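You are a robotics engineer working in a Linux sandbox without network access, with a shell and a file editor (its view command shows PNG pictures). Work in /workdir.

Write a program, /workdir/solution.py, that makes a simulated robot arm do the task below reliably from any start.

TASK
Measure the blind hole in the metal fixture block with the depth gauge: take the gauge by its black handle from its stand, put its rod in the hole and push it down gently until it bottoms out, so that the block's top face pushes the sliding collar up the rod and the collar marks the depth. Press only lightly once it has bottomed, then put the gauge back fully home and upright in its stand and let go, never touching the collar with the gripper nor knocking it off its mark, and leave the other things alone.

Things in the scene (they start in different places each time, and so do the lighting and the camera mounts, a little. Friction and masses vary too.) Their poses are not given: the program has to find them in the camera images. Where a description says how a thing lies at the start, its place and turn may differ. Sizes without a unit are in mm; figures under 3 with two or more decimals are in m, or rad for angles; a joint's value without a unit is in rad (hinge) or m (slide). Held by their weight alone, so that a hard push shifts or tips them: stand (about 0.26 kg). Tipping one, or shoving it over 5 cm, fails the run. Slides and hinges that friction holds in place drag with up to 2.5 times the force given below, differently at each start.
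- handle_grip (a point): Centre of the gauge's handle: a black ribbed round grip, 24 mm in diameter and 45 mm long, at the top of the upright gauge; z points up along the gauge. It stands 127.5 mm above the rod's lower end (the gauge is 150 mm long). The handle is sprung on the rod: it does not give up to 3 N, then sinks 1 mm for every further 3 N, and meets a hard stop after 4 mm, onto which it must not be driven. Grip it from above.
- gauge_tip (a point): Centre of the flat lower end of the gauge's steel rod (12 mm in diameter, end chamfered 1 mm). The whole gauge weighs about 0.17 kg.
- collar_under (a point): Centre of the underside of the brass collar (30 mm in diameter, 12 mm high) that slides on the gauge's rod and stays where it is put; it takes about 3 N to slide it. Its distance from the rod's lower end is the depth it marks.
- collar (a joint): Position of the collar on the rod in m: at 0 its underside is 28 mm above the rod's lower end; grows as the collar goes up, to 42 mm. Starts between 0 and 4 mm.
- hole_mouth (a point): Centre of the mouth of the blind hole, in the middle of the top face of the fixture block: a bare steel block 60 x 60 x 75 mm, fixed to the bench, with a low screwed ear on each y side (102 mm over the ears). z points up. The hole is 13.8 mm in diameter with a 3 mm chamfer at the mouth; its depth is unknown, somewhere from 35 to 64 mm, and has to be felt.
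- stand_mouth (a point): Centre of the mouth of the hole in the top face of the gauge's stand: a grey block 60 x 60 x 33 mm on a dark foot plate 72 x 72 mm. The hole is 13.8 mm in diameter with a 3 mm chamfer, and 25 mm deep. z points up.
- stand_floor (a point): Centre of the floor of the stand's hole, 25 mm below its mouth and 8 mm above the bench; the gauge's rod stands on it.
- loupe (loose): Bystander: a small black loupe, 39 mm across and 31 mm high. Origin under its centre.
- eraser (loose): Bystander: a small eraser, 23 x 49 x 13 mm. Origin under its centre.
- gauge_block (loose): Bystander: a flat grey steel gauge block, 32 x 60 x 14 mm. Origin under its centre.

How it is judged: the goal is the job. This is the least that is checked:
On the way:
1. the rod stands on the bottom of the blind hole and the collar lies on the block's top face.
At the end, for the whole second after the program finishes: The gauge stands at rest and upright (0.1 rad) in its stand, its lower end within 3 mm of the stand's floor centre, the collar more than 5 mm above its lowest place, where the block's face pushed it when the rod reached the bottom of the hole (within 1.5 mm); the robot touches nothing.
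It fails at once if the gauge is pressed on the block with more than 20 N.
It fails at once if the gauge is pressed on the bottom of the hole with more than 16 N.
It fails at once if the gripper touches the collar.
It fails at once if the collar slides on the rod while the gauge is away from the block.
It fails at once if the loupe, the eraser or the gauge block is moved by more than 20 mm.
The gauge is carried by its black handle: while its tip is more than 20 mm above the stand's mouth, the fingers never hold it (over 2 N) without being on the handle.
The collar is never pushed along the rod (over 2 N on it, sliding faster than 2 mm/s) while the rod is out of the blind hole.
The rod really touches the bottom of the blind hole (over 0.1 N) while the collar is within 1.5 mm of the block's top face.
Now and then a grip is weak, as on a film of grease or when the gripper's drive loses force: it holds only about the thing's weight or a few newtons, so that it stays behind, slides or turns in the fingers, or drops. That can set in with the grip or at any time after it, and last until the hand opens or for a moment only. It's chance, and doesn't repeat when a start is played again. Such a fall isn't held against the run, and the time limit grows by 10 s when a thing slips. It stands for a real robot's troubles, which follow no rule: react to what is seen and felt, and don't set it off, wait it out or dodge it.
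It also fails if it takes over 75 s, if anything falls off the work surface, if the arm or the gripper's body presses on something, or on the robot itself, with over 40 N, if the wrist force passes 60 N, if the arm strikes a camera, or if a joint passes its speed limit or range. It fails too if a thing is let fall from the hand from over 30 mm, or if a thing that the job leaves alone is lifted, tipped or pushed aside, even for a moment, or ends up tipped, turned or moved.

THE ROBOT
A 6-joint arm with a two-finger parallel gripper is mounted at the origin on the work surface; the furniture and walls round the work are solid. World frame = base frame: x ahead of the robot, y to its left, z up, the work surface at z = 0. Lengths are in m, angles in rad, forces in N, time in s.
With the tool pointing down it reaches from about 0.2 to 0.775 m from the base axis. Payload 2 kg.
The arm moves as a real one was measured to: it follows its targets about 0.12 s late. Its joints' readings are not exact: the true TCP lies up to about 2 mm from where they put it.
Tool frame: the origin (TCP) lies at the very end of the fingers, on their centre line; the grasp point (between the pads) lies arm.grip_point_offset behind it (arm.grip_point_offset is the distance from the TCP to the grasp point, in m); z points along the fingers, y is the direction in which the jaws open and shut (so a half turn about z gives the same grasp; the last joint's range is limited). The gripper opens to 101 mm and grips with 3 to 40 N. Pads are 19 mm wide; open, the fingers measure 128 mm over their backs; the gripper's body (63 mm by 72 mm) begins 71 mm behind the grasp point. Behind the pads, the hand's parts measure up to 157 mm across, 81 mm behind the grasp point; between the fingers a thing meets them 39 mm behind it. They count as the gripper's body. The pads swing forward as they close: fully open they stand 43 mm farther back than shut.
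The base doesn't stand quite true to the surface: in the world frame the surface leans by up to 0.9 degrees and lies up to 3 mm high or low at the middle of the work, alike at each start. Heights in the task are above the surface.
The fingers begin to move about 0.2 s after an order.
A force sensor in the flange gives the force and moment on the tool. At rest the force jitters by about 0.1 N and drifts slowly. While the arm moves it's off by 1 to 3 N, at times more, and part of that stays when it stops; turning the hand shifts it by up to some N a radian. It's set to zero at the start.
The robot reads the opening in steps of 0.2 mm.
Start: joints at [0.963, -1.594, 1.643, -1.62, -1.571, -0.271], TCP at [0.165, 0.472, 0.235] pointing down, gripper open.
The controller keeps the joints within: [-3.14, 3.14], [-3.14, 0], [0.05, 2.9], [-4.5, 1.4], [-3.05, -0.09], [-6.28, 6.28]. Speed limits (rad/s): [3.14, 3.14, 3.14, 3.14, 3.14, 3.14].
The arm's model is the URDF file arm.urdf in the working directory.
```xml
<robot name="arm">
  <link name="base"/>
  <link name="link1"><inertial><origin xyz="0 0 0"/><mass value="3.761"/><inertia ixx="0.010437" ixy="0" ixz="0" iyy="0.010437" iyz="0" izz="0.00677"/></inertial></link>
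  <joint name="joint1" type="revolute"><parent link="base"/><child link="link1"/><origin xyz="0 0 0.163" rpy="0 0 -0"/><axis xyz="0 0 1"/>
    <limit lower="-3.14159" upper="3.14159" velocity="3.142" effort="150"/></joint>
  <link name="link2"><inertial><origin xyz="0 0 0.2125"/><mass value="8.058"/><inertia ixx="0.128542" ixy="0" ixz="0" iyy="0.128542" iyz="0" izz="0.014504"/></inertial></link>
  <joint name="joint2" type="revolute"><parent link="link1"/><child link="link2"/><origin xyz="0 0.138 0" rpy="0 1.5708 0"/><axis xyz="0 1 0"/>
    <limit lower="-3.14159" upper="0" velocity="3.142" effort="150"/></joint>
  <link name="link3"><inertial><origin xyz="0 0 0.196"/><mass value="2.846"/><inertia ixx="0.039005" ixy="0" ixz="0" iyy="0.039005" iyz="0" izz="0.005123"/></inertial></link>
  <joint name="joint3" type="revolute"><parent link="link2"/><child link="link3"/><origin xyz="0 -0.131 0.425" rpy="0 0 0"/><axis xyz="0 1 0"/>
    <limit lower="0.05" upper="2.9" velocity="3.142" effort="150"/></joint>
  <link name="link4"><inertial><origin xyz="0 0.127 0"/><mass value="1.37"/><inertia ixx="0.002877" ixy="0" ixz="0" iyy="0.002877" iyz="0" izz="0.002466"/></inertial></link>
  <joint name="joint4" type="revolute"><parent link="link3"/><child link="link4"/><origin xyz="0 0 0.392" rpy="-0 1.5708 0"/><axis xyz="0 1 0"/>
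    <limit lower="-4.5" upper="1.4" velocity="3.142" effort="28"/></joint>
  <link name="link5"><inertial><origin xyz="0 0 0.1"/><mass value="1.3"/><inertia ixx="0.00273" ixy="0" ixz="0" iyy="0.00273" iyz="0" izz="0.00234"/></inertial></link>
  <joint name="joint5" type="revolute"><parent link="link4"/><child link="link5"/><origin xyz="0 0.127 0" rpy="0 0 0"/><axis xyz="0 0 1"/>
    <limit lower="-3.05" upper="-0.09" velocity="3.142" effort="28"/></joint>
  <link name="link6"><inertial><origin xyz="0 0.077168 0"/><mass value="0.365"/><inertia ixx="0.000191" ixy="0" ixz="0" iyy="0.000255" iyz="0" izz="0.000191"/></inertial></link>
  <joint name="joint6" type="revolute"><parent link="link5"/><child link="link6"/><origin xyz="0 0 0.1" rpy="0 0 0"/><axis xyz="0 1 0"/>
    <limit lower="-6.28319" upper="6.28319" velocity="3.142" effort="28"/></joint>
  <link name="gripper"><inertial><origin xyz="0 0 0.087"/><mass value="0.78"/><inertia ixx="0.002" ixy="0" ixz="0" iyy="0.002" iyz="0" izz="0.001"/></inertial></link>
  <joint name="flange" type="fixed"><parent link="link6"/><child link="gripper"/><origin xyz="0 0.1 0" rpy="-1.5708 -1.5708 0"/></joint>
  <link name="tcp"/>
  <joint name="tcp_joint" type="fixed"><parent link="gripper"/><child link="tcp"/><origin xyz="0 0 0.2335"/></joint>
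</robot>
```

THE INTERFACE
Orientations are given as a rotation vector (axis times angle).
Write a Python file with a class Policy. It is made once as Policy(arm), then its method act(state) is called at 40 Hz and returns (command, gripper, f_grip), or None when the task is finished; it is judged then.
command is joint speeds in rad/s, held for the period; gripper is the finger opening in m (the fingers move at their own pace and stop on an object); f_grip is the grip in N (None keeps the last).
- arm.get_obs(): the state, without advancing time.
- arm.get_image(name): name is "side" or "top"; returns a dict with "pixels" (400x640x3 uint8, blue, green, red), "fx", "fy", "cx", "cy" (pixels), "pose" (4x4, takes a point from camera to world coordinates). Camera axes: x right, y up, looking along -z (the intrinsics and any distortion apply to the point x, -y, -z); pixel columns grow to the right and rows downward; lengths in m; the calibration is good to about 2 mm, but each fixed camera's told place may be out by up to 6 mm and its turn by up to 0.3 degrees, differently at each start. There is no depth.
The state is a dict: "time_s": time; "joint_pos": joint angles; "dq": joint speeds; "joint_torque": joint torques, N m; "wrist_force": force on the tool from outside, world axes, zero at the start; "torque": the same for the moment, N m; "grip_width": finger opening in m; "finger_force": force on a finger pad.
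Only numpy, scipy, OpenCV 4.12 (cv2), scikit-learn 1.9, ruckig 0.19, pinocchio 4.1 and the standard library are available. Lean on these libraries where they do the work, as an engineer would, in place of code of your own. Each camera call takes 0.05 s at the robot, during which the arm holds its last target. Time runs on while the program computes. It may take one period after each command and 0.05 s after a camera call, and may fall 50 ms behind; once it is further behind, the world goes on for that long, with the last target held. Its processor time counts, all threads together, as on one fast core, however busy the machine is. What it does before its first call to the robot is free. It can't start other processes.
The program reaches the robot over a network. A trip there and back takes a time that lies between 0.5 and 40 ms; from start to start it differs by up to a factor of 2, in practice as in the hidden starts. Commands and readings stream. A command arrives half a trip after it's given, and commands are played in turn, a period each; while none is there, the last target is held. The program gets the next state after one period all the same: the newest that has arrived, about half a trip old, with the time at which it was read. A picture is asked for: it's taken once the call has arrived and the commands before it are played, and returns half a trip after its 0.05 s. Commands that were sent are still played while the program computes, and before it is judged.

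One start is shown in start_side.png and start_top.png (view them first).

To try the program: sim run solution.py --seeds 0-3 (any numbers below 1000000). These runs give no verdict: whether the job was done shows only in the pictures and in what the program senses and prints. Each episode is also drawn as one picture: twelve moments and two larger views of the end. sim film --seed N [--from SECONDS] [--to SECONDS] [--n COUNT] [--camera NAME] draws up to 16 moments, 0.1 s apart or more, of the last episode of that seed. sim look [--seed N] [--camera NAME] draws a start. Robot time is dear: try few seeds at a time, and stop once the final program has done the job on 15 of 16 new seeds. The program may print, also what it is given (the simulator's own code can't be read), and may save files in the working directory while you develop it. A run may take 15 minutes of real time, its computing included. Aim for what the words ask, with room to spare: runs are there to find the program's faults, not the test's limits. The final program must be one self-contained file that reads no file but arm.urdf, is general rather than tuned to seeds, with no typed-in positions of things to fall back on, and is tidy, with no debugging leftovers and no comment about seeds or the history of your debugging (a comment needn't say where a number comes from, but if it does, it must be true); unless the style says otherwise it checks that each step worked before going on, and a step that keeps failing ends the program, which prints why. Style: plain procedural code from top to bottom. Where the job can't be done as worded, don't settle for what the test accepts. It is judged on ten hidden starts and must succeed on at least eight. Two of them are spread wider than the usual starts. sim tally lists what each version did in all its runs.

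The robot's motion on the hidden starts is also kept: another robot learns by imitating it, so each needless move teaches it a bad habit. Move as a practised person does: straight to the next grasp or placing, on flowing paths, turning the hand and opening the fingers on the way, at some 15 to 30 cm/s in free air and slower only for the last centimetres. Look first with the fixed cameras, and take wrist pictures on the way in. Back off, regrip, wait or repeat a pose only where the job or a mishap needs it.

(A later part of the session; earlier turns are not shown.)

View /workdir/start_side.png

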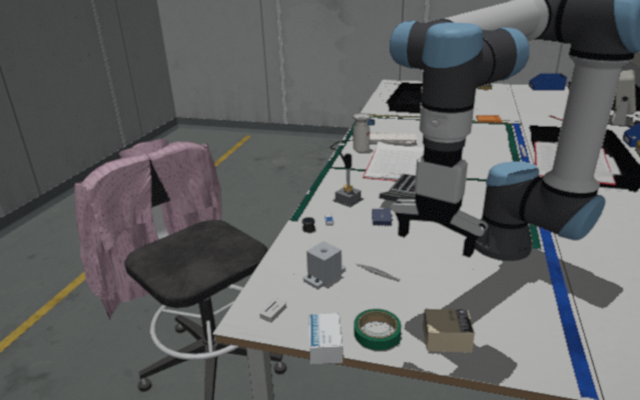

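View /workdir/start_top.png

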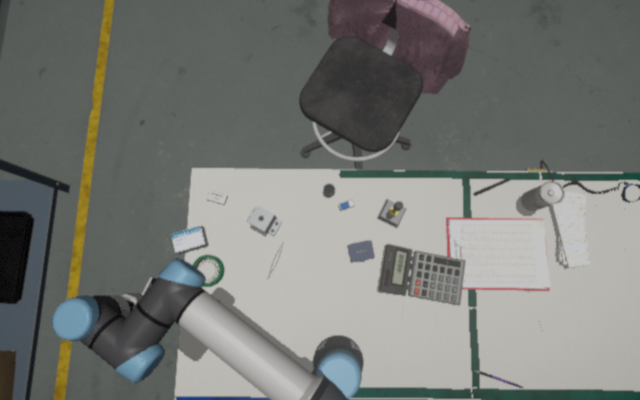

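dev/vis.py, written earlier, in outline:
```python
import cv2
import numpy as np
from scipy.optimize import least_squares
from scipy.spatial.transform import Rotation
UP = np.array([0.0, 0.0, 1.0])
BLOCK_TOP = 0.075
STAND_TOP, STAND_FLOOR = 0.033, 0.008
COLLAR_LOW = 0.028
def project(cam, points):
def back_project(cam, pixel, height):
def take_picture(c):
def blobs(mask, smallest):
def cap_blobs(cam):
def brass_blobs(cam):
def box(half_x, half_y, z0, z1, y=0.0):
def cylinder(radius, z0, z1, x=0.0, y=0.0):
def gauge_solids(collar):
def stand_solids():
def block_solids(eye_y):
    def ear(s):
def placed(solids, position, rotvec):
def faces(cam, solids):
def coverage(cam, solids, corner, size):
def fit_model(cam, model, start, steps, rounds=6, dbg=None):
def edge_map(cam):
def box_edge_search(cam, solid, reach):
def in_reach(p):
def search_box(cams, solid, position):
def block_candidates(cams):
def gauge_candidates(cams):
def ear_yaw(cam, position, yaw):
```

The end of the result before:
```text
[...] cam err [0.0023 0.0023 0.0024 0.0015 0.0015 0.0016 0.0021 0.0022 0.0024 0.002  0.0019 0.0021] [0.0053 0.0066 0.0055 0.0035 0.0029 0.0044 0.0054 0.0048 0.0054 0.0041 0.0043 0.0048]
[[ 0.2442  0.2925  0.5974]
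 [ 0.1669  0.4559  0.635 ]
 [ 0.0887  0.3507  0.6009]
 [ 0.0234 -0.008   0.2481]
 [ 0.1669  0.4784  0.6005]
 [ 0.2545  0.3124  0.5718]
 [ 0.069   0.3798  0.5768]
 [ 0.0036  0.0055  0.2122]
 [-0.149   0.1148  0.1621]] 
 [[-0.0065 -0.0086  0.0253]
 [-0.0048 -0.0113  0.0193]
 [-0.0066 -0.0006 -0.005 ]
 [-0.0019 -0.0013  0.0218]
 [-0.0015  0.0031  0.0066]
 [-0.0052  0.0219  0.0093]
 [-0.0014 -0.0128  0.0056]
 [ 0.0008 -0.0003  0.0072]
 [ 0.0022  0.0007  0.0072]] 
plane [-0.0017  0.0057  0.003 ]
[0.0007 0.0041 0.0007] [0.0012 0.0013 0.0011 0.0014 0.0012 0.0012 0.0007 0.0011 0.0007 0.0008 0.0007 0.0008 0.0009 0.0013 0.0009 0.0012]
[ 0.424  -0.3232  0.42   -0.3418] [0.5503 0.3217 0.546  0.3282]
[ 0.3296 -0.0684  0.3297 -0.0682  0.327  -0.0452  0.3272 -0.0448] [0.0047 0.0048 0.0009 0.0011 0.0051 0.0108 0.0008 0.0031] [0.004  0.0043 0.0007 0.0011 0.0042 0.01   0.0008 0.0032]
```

```bash
cd /workdir; mkdir -p logs; cat > dev/exp.py <<'E'
import sys,pickle; sys.path.insert(0,'/workdir/dev')
from vis import *
import pinocchio as pin
from types import SimpleNamespace
DT=.025
CAPS={'top':[([.2442,.2925,.5974],.2),([.1669,.4559,.635],.2),([.0887,.3507,.6009],.25),([.0234,-.008,.2481],.9)],
'side':[([.1669,.4784,.6005],.2),([.2545,.3124,.5718],.2),([.069,.3798,.5768],.5),([.0036,.0055,.2122],.2),([-.149,.1148,.1621],.2)]}
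def bench(p): return -.0017+.0057*(p[0]-.5)+.003*p[1]
def cor(c,e):
    c=dict(c);T=c['pose'].copy();T[:3,3]+=e[:3];T[:3,:3]=Rotation.from_rotvec(e[3:]).as_matrix()@T[:3,:3];c['pose']=T;return c
def survey(cams):
    b=max([search_box(cams,box(.03,.03,0,.075),c[0]) for c in block_candidates(cams)],key=lambda r:r[0])
    g=max([search_box(cams,box(.03,.03,0,.033),c) for c in gauge_candidates(cams)],key=lambda r:r[0])
    px={};caps={}
    for n,cam in cams.items():
        ey=Rotation.from_rotvec(-b[1]*UP).apply(cam['pose'][:3,3]-b[2][n])[1]
        p=fit_model(cam,lambda p:placed(block_solids(ey),np.r_[p[:2],0],p[2]*UP),[*b[2][n][:2],b[1]],[.001,.001,.03])[0]
        q=fit_model(cam,lambda p:placed(stand_solids(),np.r_[p[:2],0],p[2]*UP),[*g[2][n][:2],g[1]],[.001,.001,.03])[0]
        px[n]=project(cam,np.array([[*p[:2],.05],[*q[:2],.04]]))
        ce=cap_blobs(cam)[0]
        caps[n]=[(np.array(P),s,ce[np.linalg.norm(ce-project(cam,np.array(P)),axis=1).argmin()]) for P,s in CAPS[n]]
    def res(x):
        r=[x[:12]/np.tile([.0025]*3+[.002]*3,2)]
        P=np.array([[*x[12:14],.05+bench(x[12:14])],[*x[14:],.04+bench(x[14:])]])
        for n,e in (('top',x[:6]),('side',x[6:12])):
            c=cor(cams[n],e); r+=[(project(c,P)-px[n]).ravel()/.2]+[(project(c,p)-u)/s for p,s,u in caps[n]]
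        return np.concatenate(r)
    x=least_squares(res,np.r_[np.zeros(12),p[:2],q[:2]],method='lm').x
    return np.r_[x[12:14],bench(x[12:14])],np.r_[x[14:],bench(x[14:])],x[:12]
M=pin.buildModelFromUrdf('/workdir/arm.urdf');D=M.createData();TCP=M.getFrameId('tcp')
def fk(q):
    pin.framesForwardKinematics(M,D,q);return D.oMf[TCP].translation.copy(),D.oMf[TCP].rotation.copy()
def step(r,pos,rot=None):
    if rot is not None:r.rot=rot
    r.pos=pos.copy();q=r.q.copy()
    for _ in range(2):
        p,R=fk(q);J=pin.computeFrameJacobian(M,D,q,TCP,pin.LOCAL_WORLD_ALIGNED)
        q+=np.linalg.solve(J,np.r_[pos-p,pin.log3(r.rot@R.T)])
    v=(q-r.q)/DT;r.q=q
    yield v,r.open,r.grip
def mj(s):
    s=np.clip(s,0,1);return s**3*(10-15*s+6*s*s)
def glide(r,strokes,rot=None):
    p0,R0=r.pos,r.rot;T=max(a+b for _,a,b in strokes);w=pin.log3((R0 if rot is None else rot)@R0.T)
    for t in np.arange(DT,T+DT,DT):
        yield from step(r,p0+sum(d*mj((t-a)/b) for d,a,b in strokes),pin.exp3(w*mj(t/(.8*T)))@R0)
def wait(r,T):
    for _ in range(int(T/DT)):yield from step(r,r.pos)
def pic(r,tag):
    c={n:r.arm.get_image(n) for n in('side','top')};r.pics.append((tag,r.s['time_s'],r.s['joint_pos'],c));return c
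def push(r,v,lim,zmin):
    f0=r.s['wrist_force'].copy()
    while r.pos[2]>zmin:
        f=r.s['wrist_force']-f0
        if f[2]>lim:break
        yield from step(r,r.pos-UP*v*DT)
    r.tag+='_hold';yield from wait(r,.6)
def job(r):
    r.q=r.s['joint_pos'].copy();r.pos,r.rot=fk(r.q)
    cams={n:take_picture(c) for n,c in pic(r,'start').items()}
    B,G,e=survey(cams);r.info=(B,G,e);print(B,G,r.rot)
    los=(B+G)/2-cams['side']['pose'][:3,3];y=np.cross(los,UP);y/=np.linalg.norm(y);y*=np.sign(y@r.rot[:,1])
    R=np.c_[np.cross(y,-UP),y,-UP]
    g=G+UP*.117;d=g-r.pos;h=d*[1,1,0];T=np.linalg.norm(h)*1.875/.35;r.open=.055;r.tag='app'
    yield from glide(r,[(h+UP*(d[2]+.065),0,T),(-UP*.065,T-.5,1.)],R)
    r.tag='pre';yield from wait(r,.3);pic(r,'pre')
    r.open=0;r.tag='close';yield from wait(r,1.2);pic(r,'grip')
    o=B+UP*(.075+.109+.015);d=o-r.pos;h=d*[1,1,0];T=np.linalg.norm(h)*1.875/.3;r.tag='carry'
    yield from glide(r,[(UP*(d[2]+.015),0,1.),(h,.55,T),(-UP*.015,T+.2,.6)])
    r.tag='hover';yield from wait(r,.3);pic(r,'hover')
    r.tag='push';yield from push(r,.006,9,o[2]-.085);pic(r,'bottom')
    r.tag='back';up=o[2]+.015-r.pos[2];dn=g[2]+.025+.015-o[2]-.015
    yield from glide(r,[(UP*up,0,1.),(-h,.75,T),(UP*dn,T+.2,.8)])
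    r.tag='hover2';yield from wait(r,.3);pic(r,'hover2')
    r.tag='put';yield from push(r,.01,4,g[2]-.004)
    r.open=.055;r.tag='open';yield from wait(r,.8)
    yield from glide(r,[(UP*.07,0,.8)]);yield from wait(r,.2);pic(r,'end')
class Policy:
    def __init__(s,arm):
        s.r=SimpleNamespace(arm=arm,open=.101,grip=25.,pics=[],tag='');s.g=job(s.r);s.log=[]
    def act(s,st):
        r=s.r;r.s=st
        c=next(s.g,None);s.log.append((r.tag,st,r.pos,fk(st['joint_pos'])[0]))
        if c is None:
            k='%07d'%abs(r.pics[0][3]['side']['pose'][0,3]*1e7);print('KEY',k)
            pickle.dump((s.log,r.pics,r.info),open('/workdir/logs/k%s.pkl'%k,'wb'))
        return c
E
cat > dev/run.sh <<'E'
cd /workdir; sim run $1 --seeds $2 > logs/last.txt 2>&1; grep -v KEY logs/last.txt
awk '/^seed/{s=$2; sub(":","",s)} /KEY/{printf "mv logs/k%s.pkl logs/s%d.pkl\n",$2,s}' logs/last.txt | sh
E
cat > dev/plot.py <<'E'
import sys,pickle,cv2,numpy as np
def plot(seed,t0=0,t1=99):
    log=pickle.load(open(f'logs/s{seed}.pkl','rb'))[0]; log=[l for l in log if t0<=l[1]['time_s']<=t1]
    t=np.array([l[1]['time_s'] for l in log]);g=lambda k:np.array([l[1][k] for l in log])
    P=[('F',g('wrist_force')),('M',g('torque')),('z',np.array([[l[2][2],l[3][2]] for l in log])*1e3),('xy err',np.array([l[2][:2]-l[3][:2] for l in log]).clip(-.003,.003)*1e3),('w,ff',np.c_[g('grip_width')*1e3,g('finger_force')].clip(0,60))]
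    W=1800;out=[]
    for (nm,Y),H in zip(P,(330,220,160,100,130)):
        im=np.full((H,W,3),255,np.uint8);lo,hi=Y.min(),Y.max()+1e-6;X=(t-t[0])/(t[-1]-t[0])*(W-60)+55;f=lambda y:H-8-(y-lo)/(hi-lo)*(H-16)
        st=10**np.floor(np.log10((hi-lo)/(H/100)));st*=2 if (hi-lo)/st>H/20 else 1
        for y in np.arange(np.ceil(lo/st)*st,hi,st):cv2.line(im,(55,int(f(y))),(W,int(f(y))),(225,)*3);cv2.putText(im,'%g'%round(y,4),(2,int(f(y))+4),0,.4,(0,0,0))
        for i in range(1,len(t)):
            if log[i][0]!=log[i-1][0]:cv2.line(im,(int(X[i]),0),(int(X[i]),H),(170,)*3);nm=='F' and cv2.putText(im,'%s %.1f'%(log[i][0],t[i]),(int(X[i]),12+12*(i%4)),0,.4,(0,0,0))
        for y,c in zip(Y.T,((0,0,255),(0,160,0),(255,0,0))):cv2.polylines(im,[np.c_[X,f(y)].astype(np.int32)],0,c,1,16)
        cv2.putText(im,nm,(60,H-12),0,.5,(0,0,0));im[-1]=0;out.append(im)
    return np.vstack(out)
cv2.imwrite('pics/p.png',np.vstack([plot(*map(eval,a.split(','))) for a in sys.argv[1:]]))
E
sh dev/run.sh dev/exp.py 0-1; python dev/plot.py 0 1; ls pics
```

View /workdir/pics/p.png

```text
seed 0: ran (34.02 s, 0.2 s of it while the program computed)
  peaks (forces smoothed over 0.04 s; joint_speed as a share of its limit): {'wrist_N': 8.75, 'joint_speed': 0.39}
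  printed:
    [ 0.53793862 -0.14575368 -0.00192101] [ 0.52591994  0.17776104 -0.00101897] [[ 3.30454091e-01  9.43822067e-01  4.38306327e-06]
     [ 9.43822067e-01 -3.30454091e-01 -6.32708571e-06]
     [-4.52324193e-06  6.22764319e-06 -1.00000000e+00]]
seed 1: ran (34.38 s, 0.19 s of it while the program computed)
  peaks (forces smoothed over 0.04 s; joint_speed as a share of its limit): {'wrist_N': 9.47, 'joint_speed': 0.42}
  printed:
    [ 0.49429677  0.32178681 -0.00076715] [ 0.48030098 -0.14096034 -0.00223517] [[ 3.30465417e-01  9.43818101e-01  4.38304870e-06]
     [ 9.43818101e-01 -3.30465416e-01 -6.32712731e-06]
     [-4.52321127e-06  6.22769747e-06 -1.00000000e+00]]
seed 0 drawn, picture: /workdir/pics/film_52_0.png
seed 1 drawn, picture: /workdir/pics/film_52_1.png
2 run
film_52_0.png
film_52_1.png
look_1.png
m_side.png
m_top.png
p.png
z.png
```

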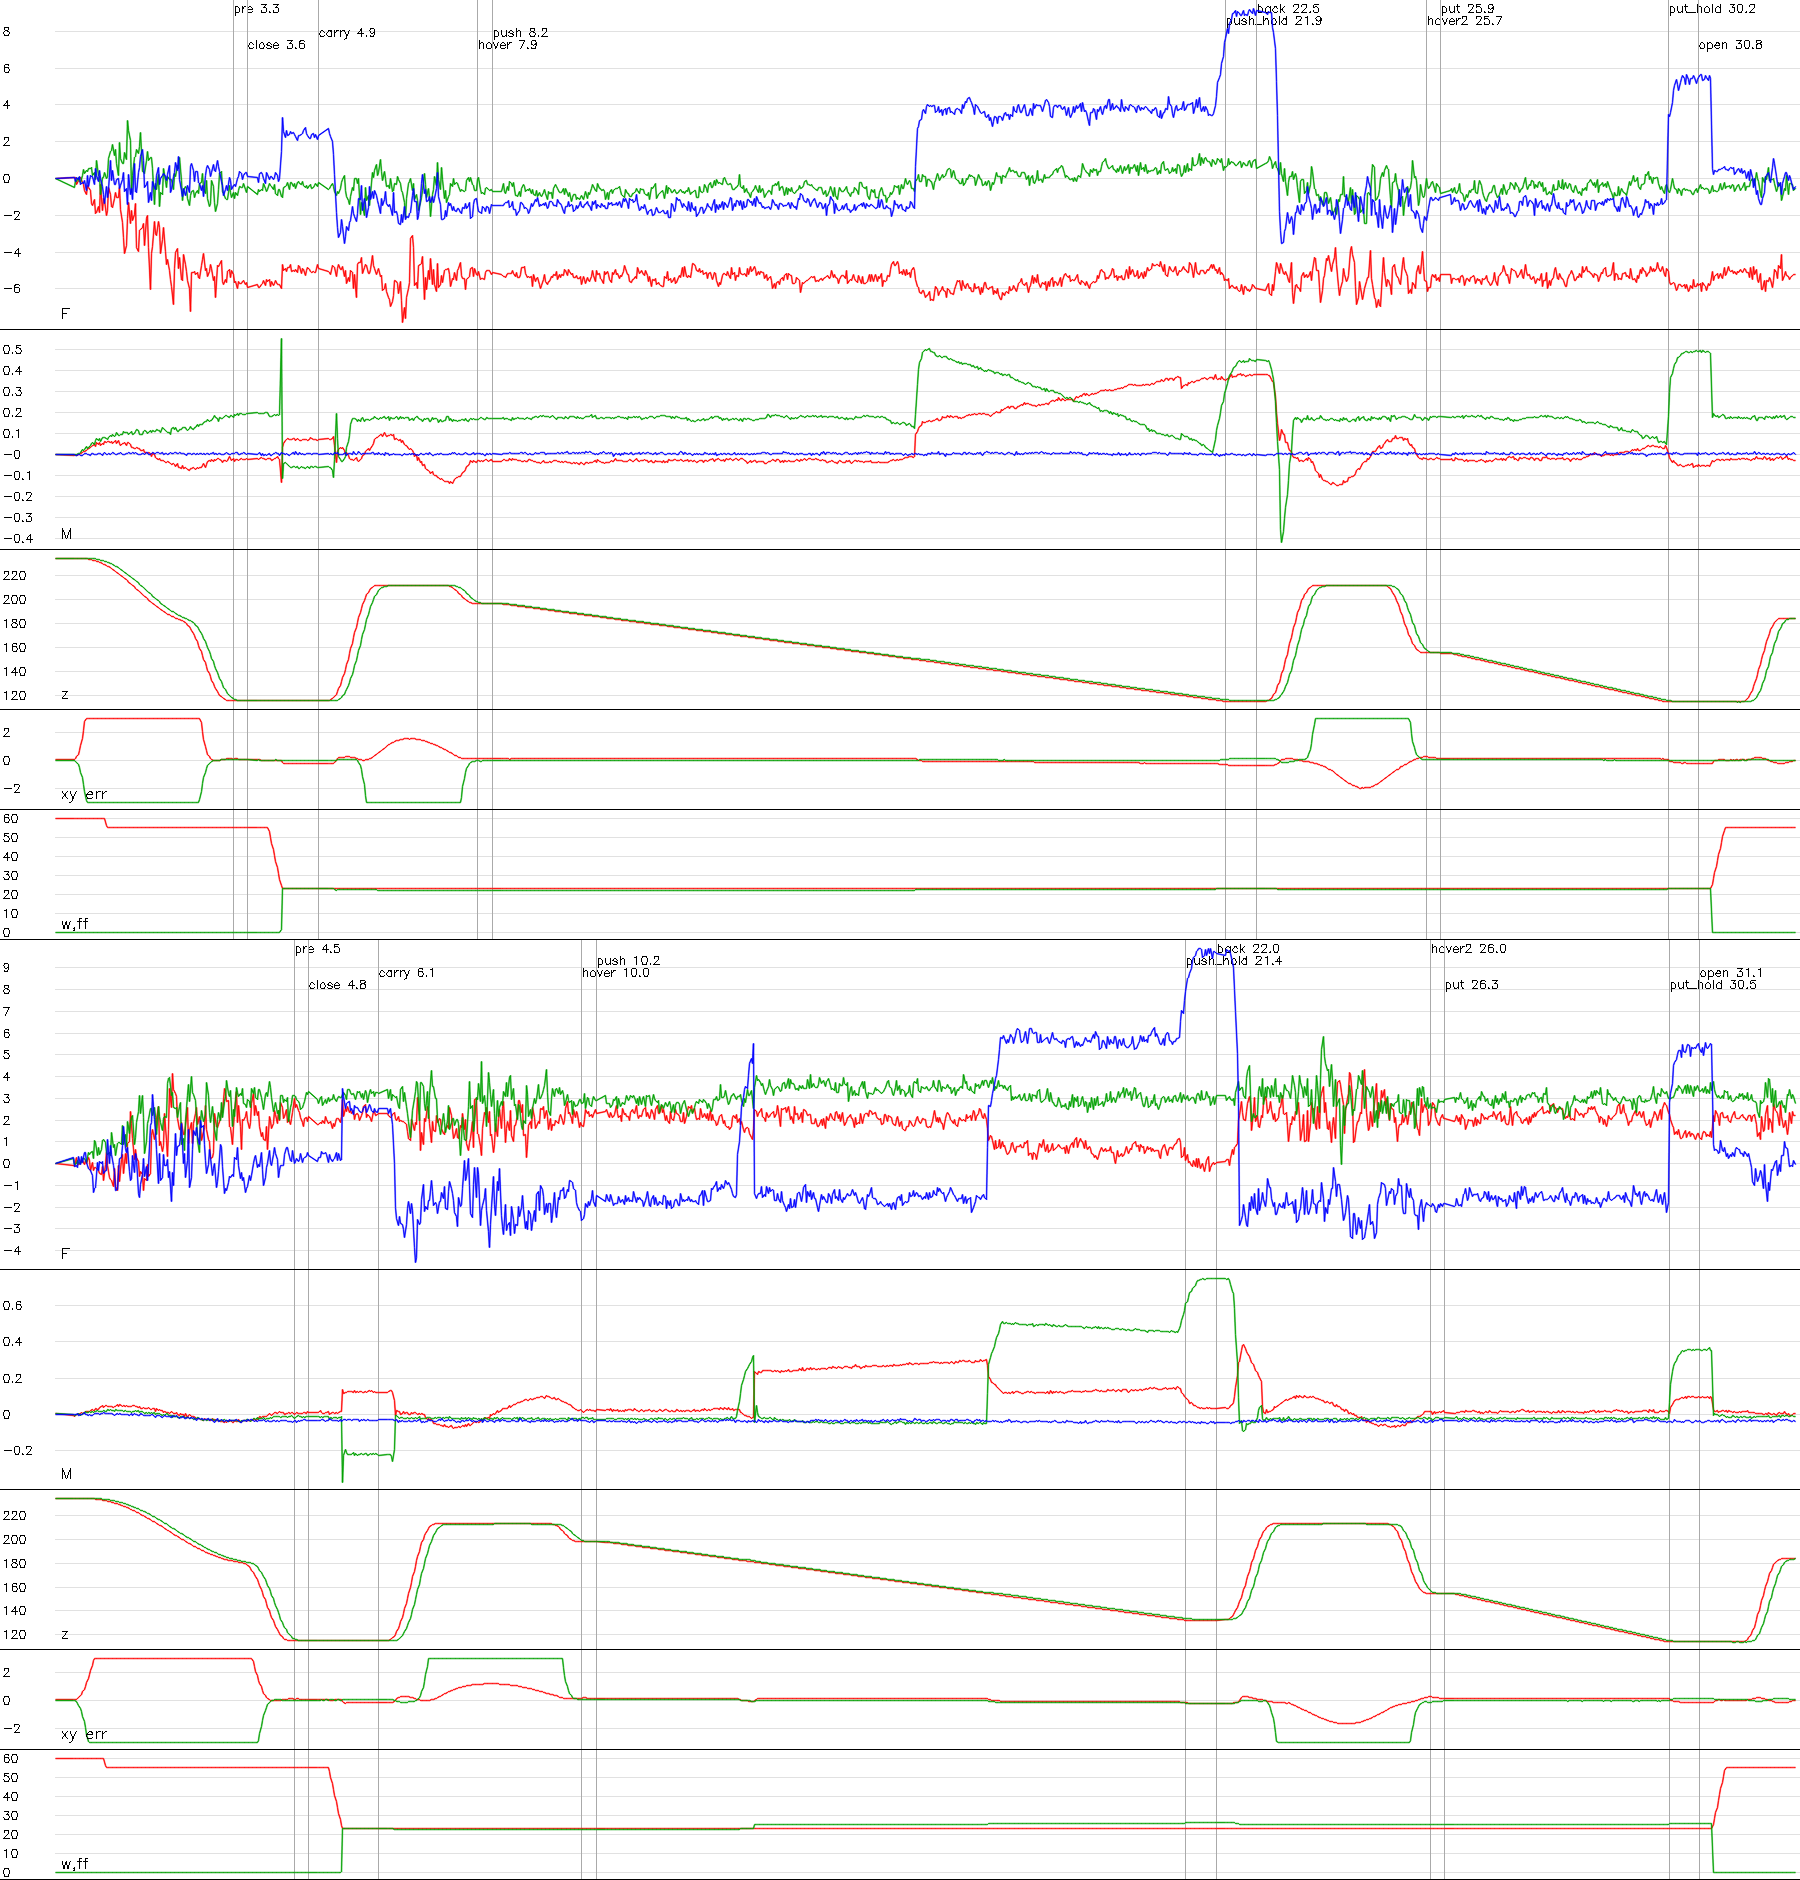

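View /workdir/pics/film_52_1.png

```bash
cd /workdir; cat > dev/pics.py <<'E'
import sys,pickle; sys.path.insert(0,'dev')
from exp import *
R=[]
for s in sys.argv[1:]:
    log,pics,info=pickle.load(open(f'logs/s{s}.pkl','rb'))
    for n in ('side','top'):
        row=[]
        for tag,t,q,c in pics[1:]:
            u,v=project(c[n],fk(q)[0]-UP*.04).astype(int);p=np.pad(c[n]['pixels'],((60,60),(60,60),(0,0)))[v:v+120,u+20:u+100]
            row.append(cv2.resize(p,None,fx=4,fy=4,interpolation=cv2.INTER_CUBIC))
        R.append(np.hstack(row))
cv2.imwrite('pics/z.png',np.vstack(R))
E
python dev/pics.py 0 1; python dev/plot.py 1,12.5,13.8 1,17.5,23
```

View /workdir/pics/z.png

View /workdir/pics/p.png

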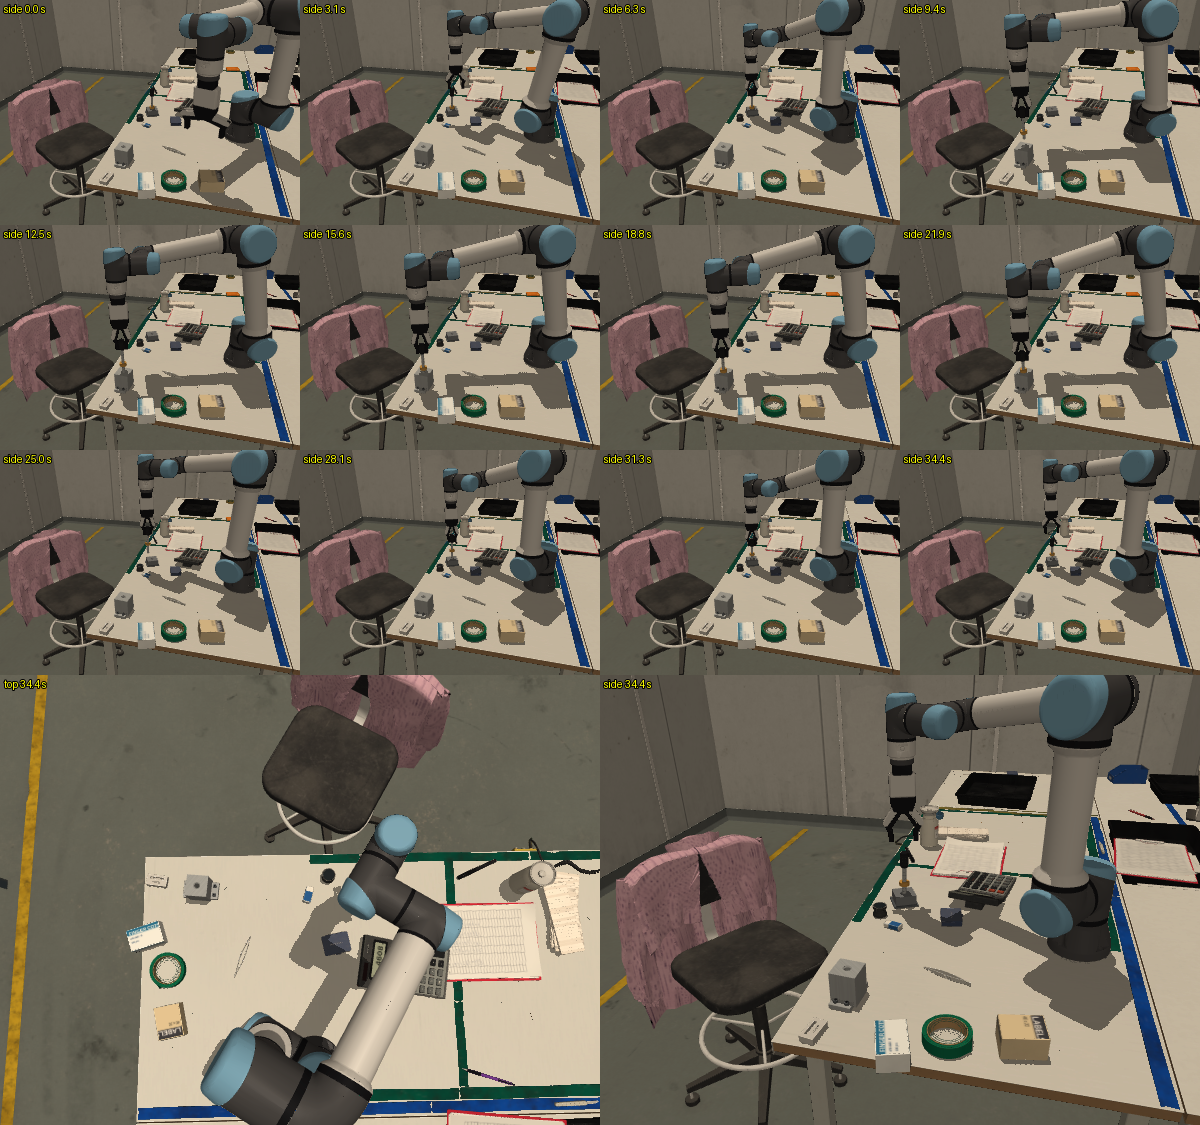

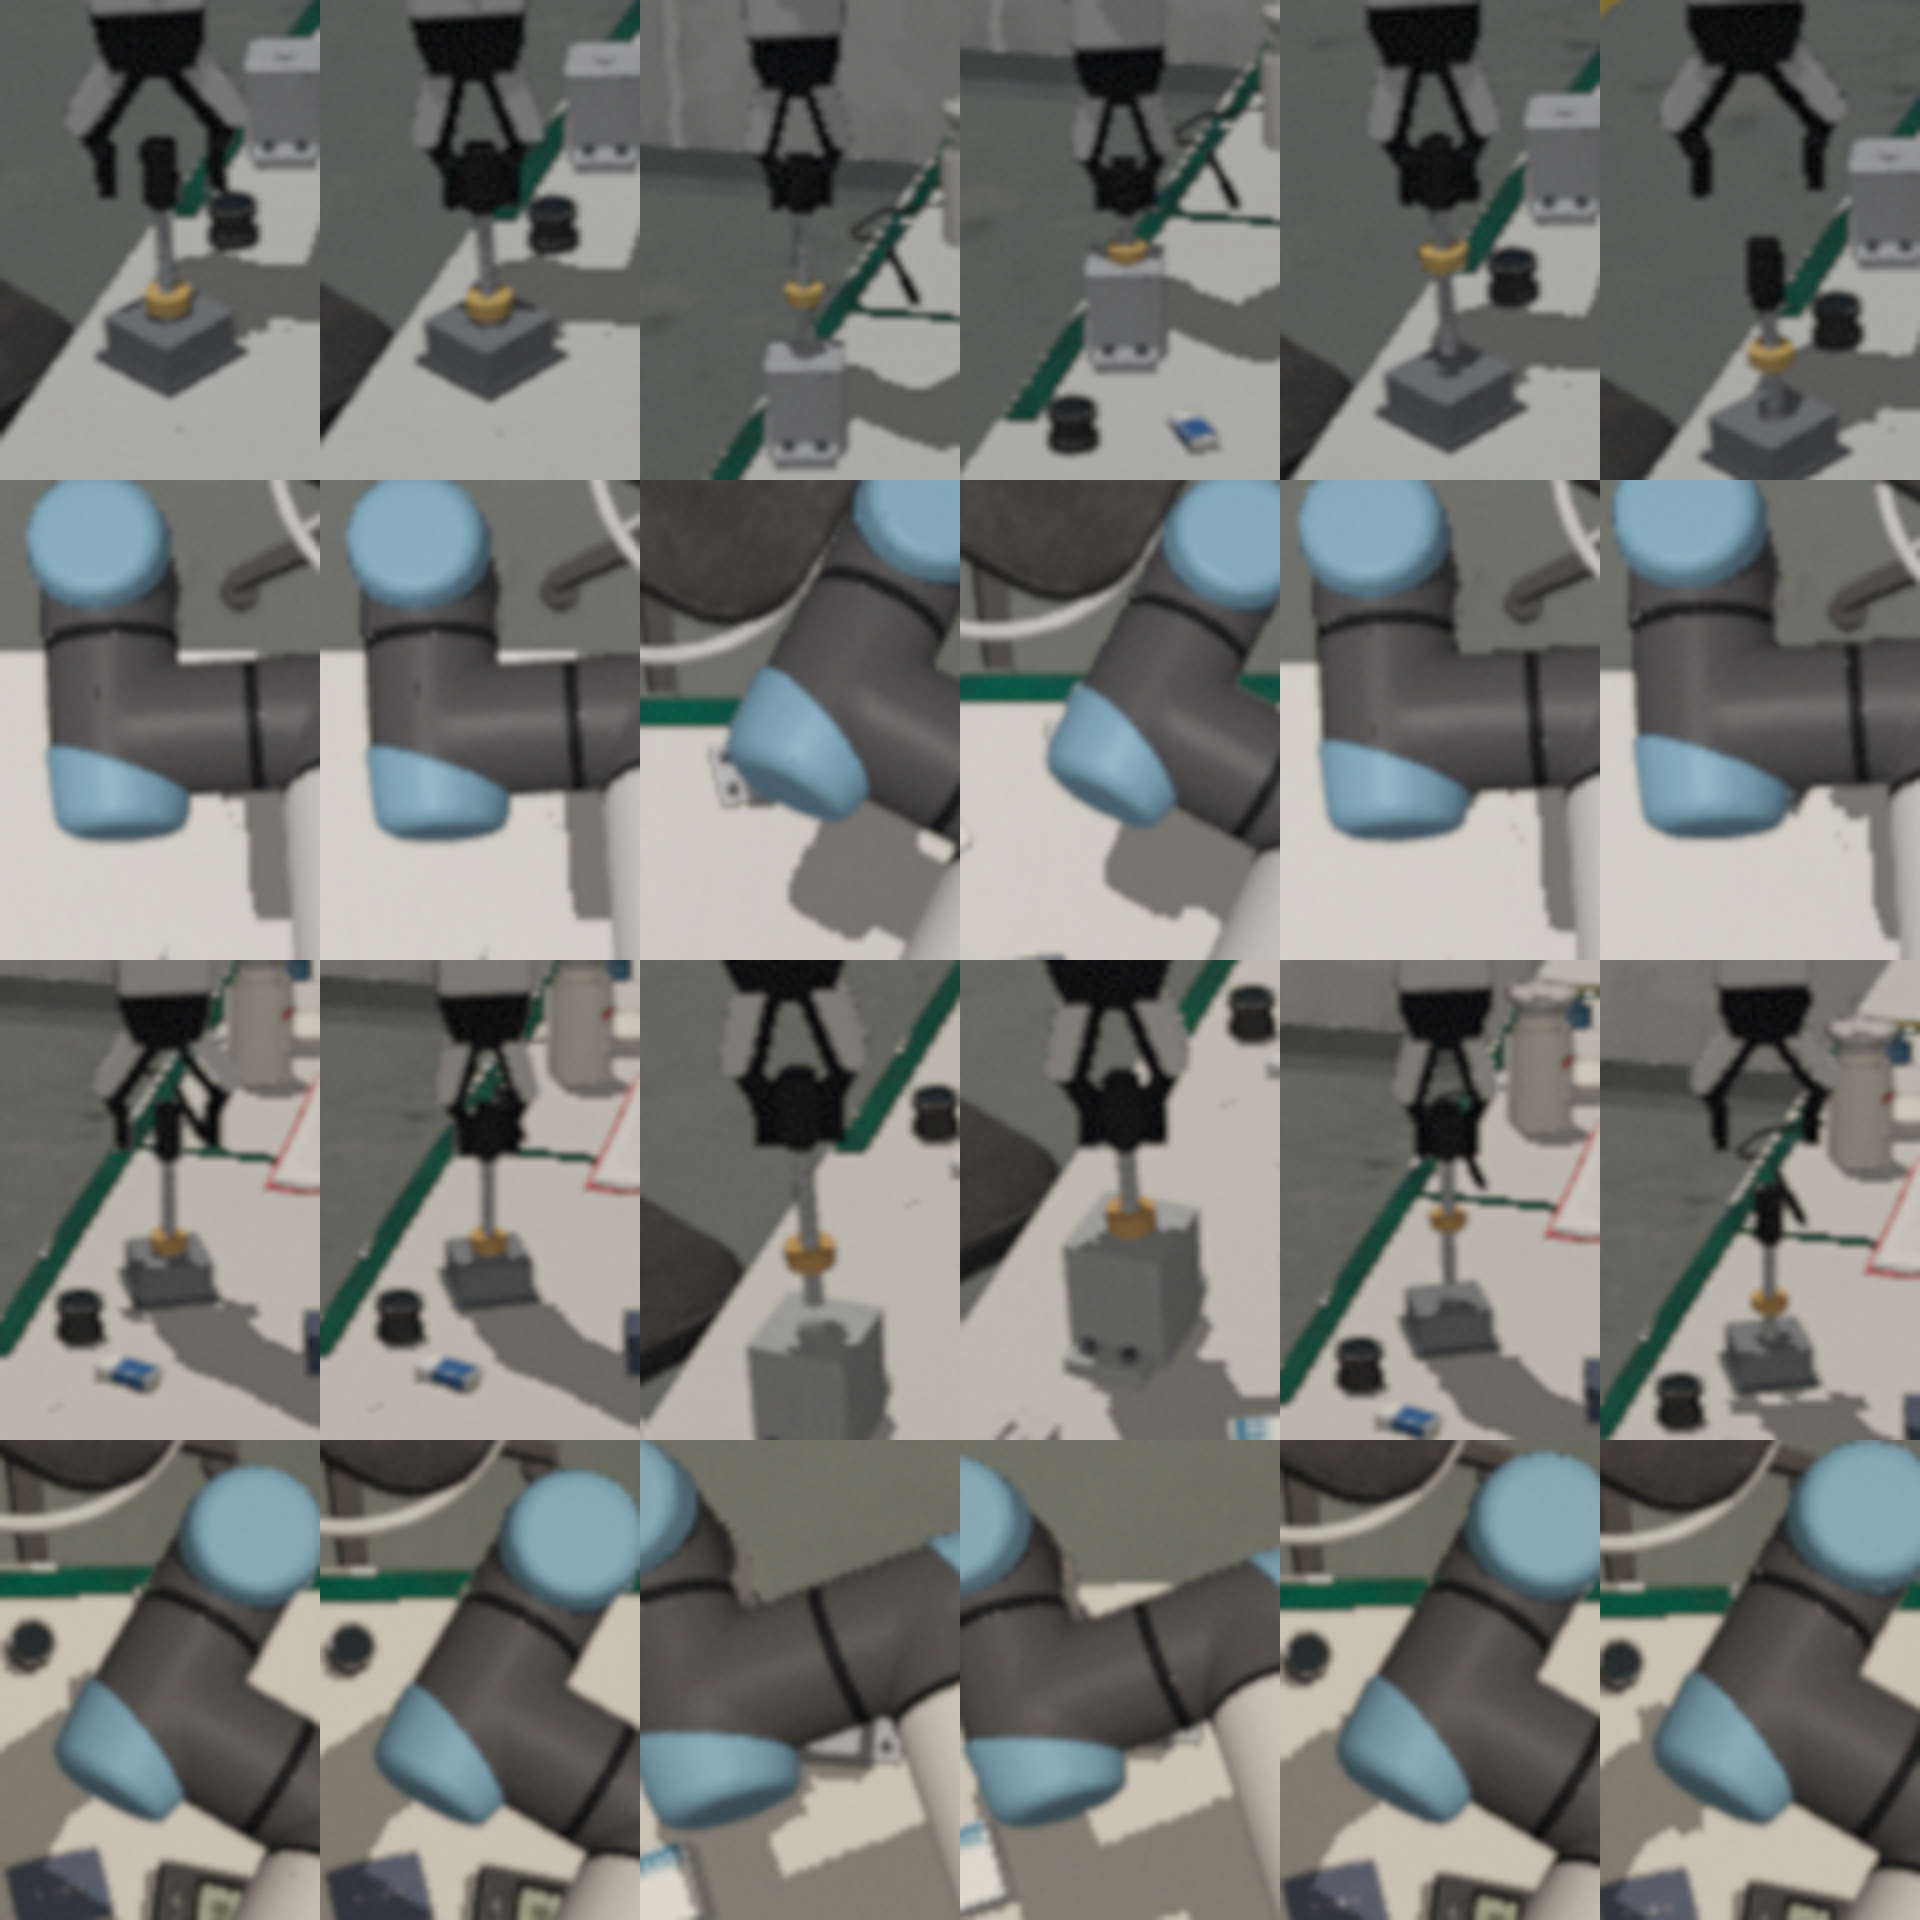

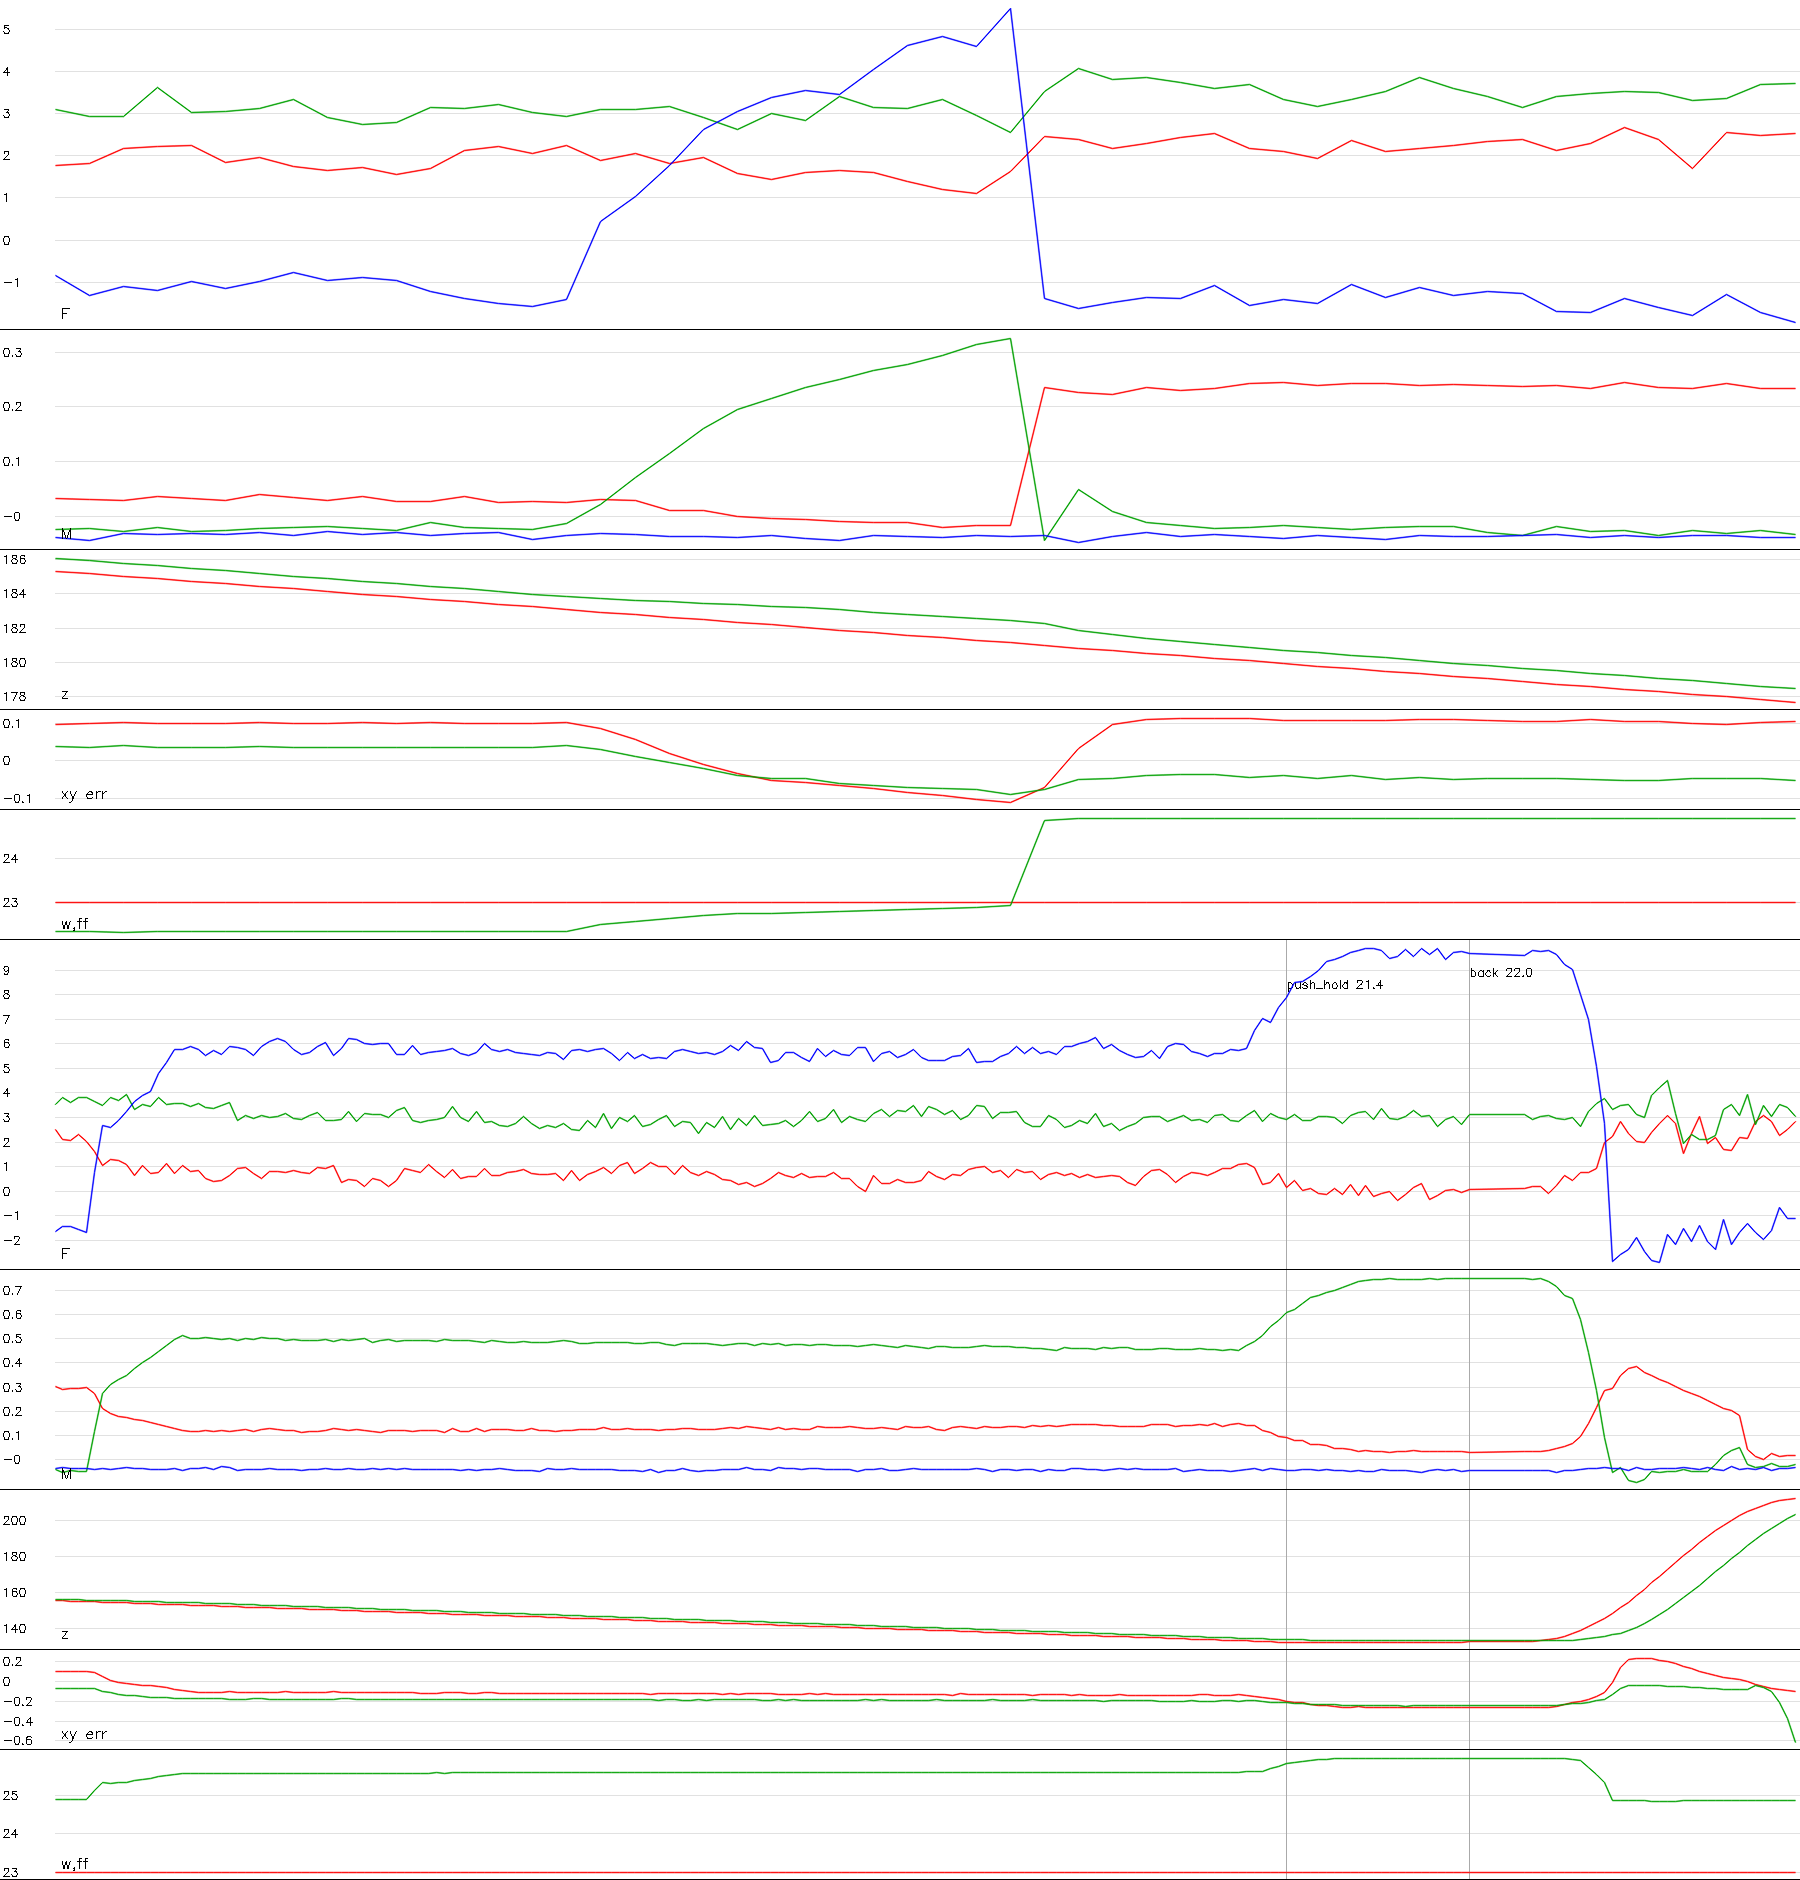

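```bash
cd /workdir; cat > dev/col.py <<'E'
import sys,pickle; sys.path.insert(0,'dev')
from exp import *
np.set_printoptions(precision=1,suppress=True,linewidth=200)
for s in sys.argv[1:]:
    log,pics,(B,G,e)=pickle.load(open(f'logs/s{s}.pkl','rb'))
    R=fk(pics[1][2])[1]; side=R[:,1]*np.sign(R[0,1]); print(s,'side',side*10)
    for tag,t,q,c in pics:
        cam=cor(take_picture(c['side']),e[6:]); P=fk(q)[0]
        base=G+UP*.008 if tag in('start','pre','end') else P-UP*.109
        ce,a=brass_blobs(cam); i=np.linalg.norm(ce-project(cam,base+UP*.045),axis=1).argmin()
        o=least_squares(lambda x:project(cam,base+side*x[0]+UP*x[1])-ce[i],[0,.04]).x
        m=lambda p:placed([cylinder(.006,-.02,-.006),cylinder(.015,-.006,.006),cylinder(.006,.006,.025)],base+side*p[0]+UP*p[1],[0,0,0])
        f=fit_model(cam,m,o,[.001,.001])
        print('  %7s'%tag,o*1e3,f[0]*1e3,round(f[1],2),(base-B)*1e3 if tag in('hover','bottom') else (base-G)*1e3)
E
python dev/col.py 0 1
```

```text
0 side [ 9.5  3.2 -0. ]
    start [ 0.8 35.7] [-0.  37.1] 0.29 [0. 0. 8.]
      pre [ 0.4 35.9] [ 0.5 36.8] 0.36 [0. 0. 8.]
     grip [-0.5 35.5] [-0.5 36.2] 0.4 [0.3 0.  8.3]
    hover [-0.3 35.7] [-0.9 35.3] 0.32 [-0.1  0.  89.8]
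   bottom [-1.9 70.9] [-1.6 71.5] 0.45 [ 0.4 -0.1  9.3]
   hover2 [-1.2 67.3] [-1.2 67.8] 0.48 [-0.1 -0.  47.8]
      end [-1.3 68.1] [-1.1 70.3] 0.41 [0. 0. 8.]
1 side [ 9.6  2.9 -0. ]
    start [-0.1 33.1] [-0.  33.6] 0.27 [0. 0. 8.]
      pre [ 0.4 32.9] [-0.  33.7] 0.27 [0. 0. 8.]
     grip [ 0.1 32.8] [ 0.2 33.2] 0.23 [ 0.2 -0.   8.2]
    hover [-0.1 33.5] [-0.5 35.9] 0.35 [-0.1 -0.  89.8]
   bottom [-0.9 55.2] [-0.6 56.1] 0.27 [ 0.3  0.2 24.8]
   hover2 [ 0.3 53.5] [-0.2 55.9] 0.45 [-0.1  0.1 47.9]
      end [-1.2 53.7] [-1.1 54. ] 0.32 [0. 0. 8.]
```

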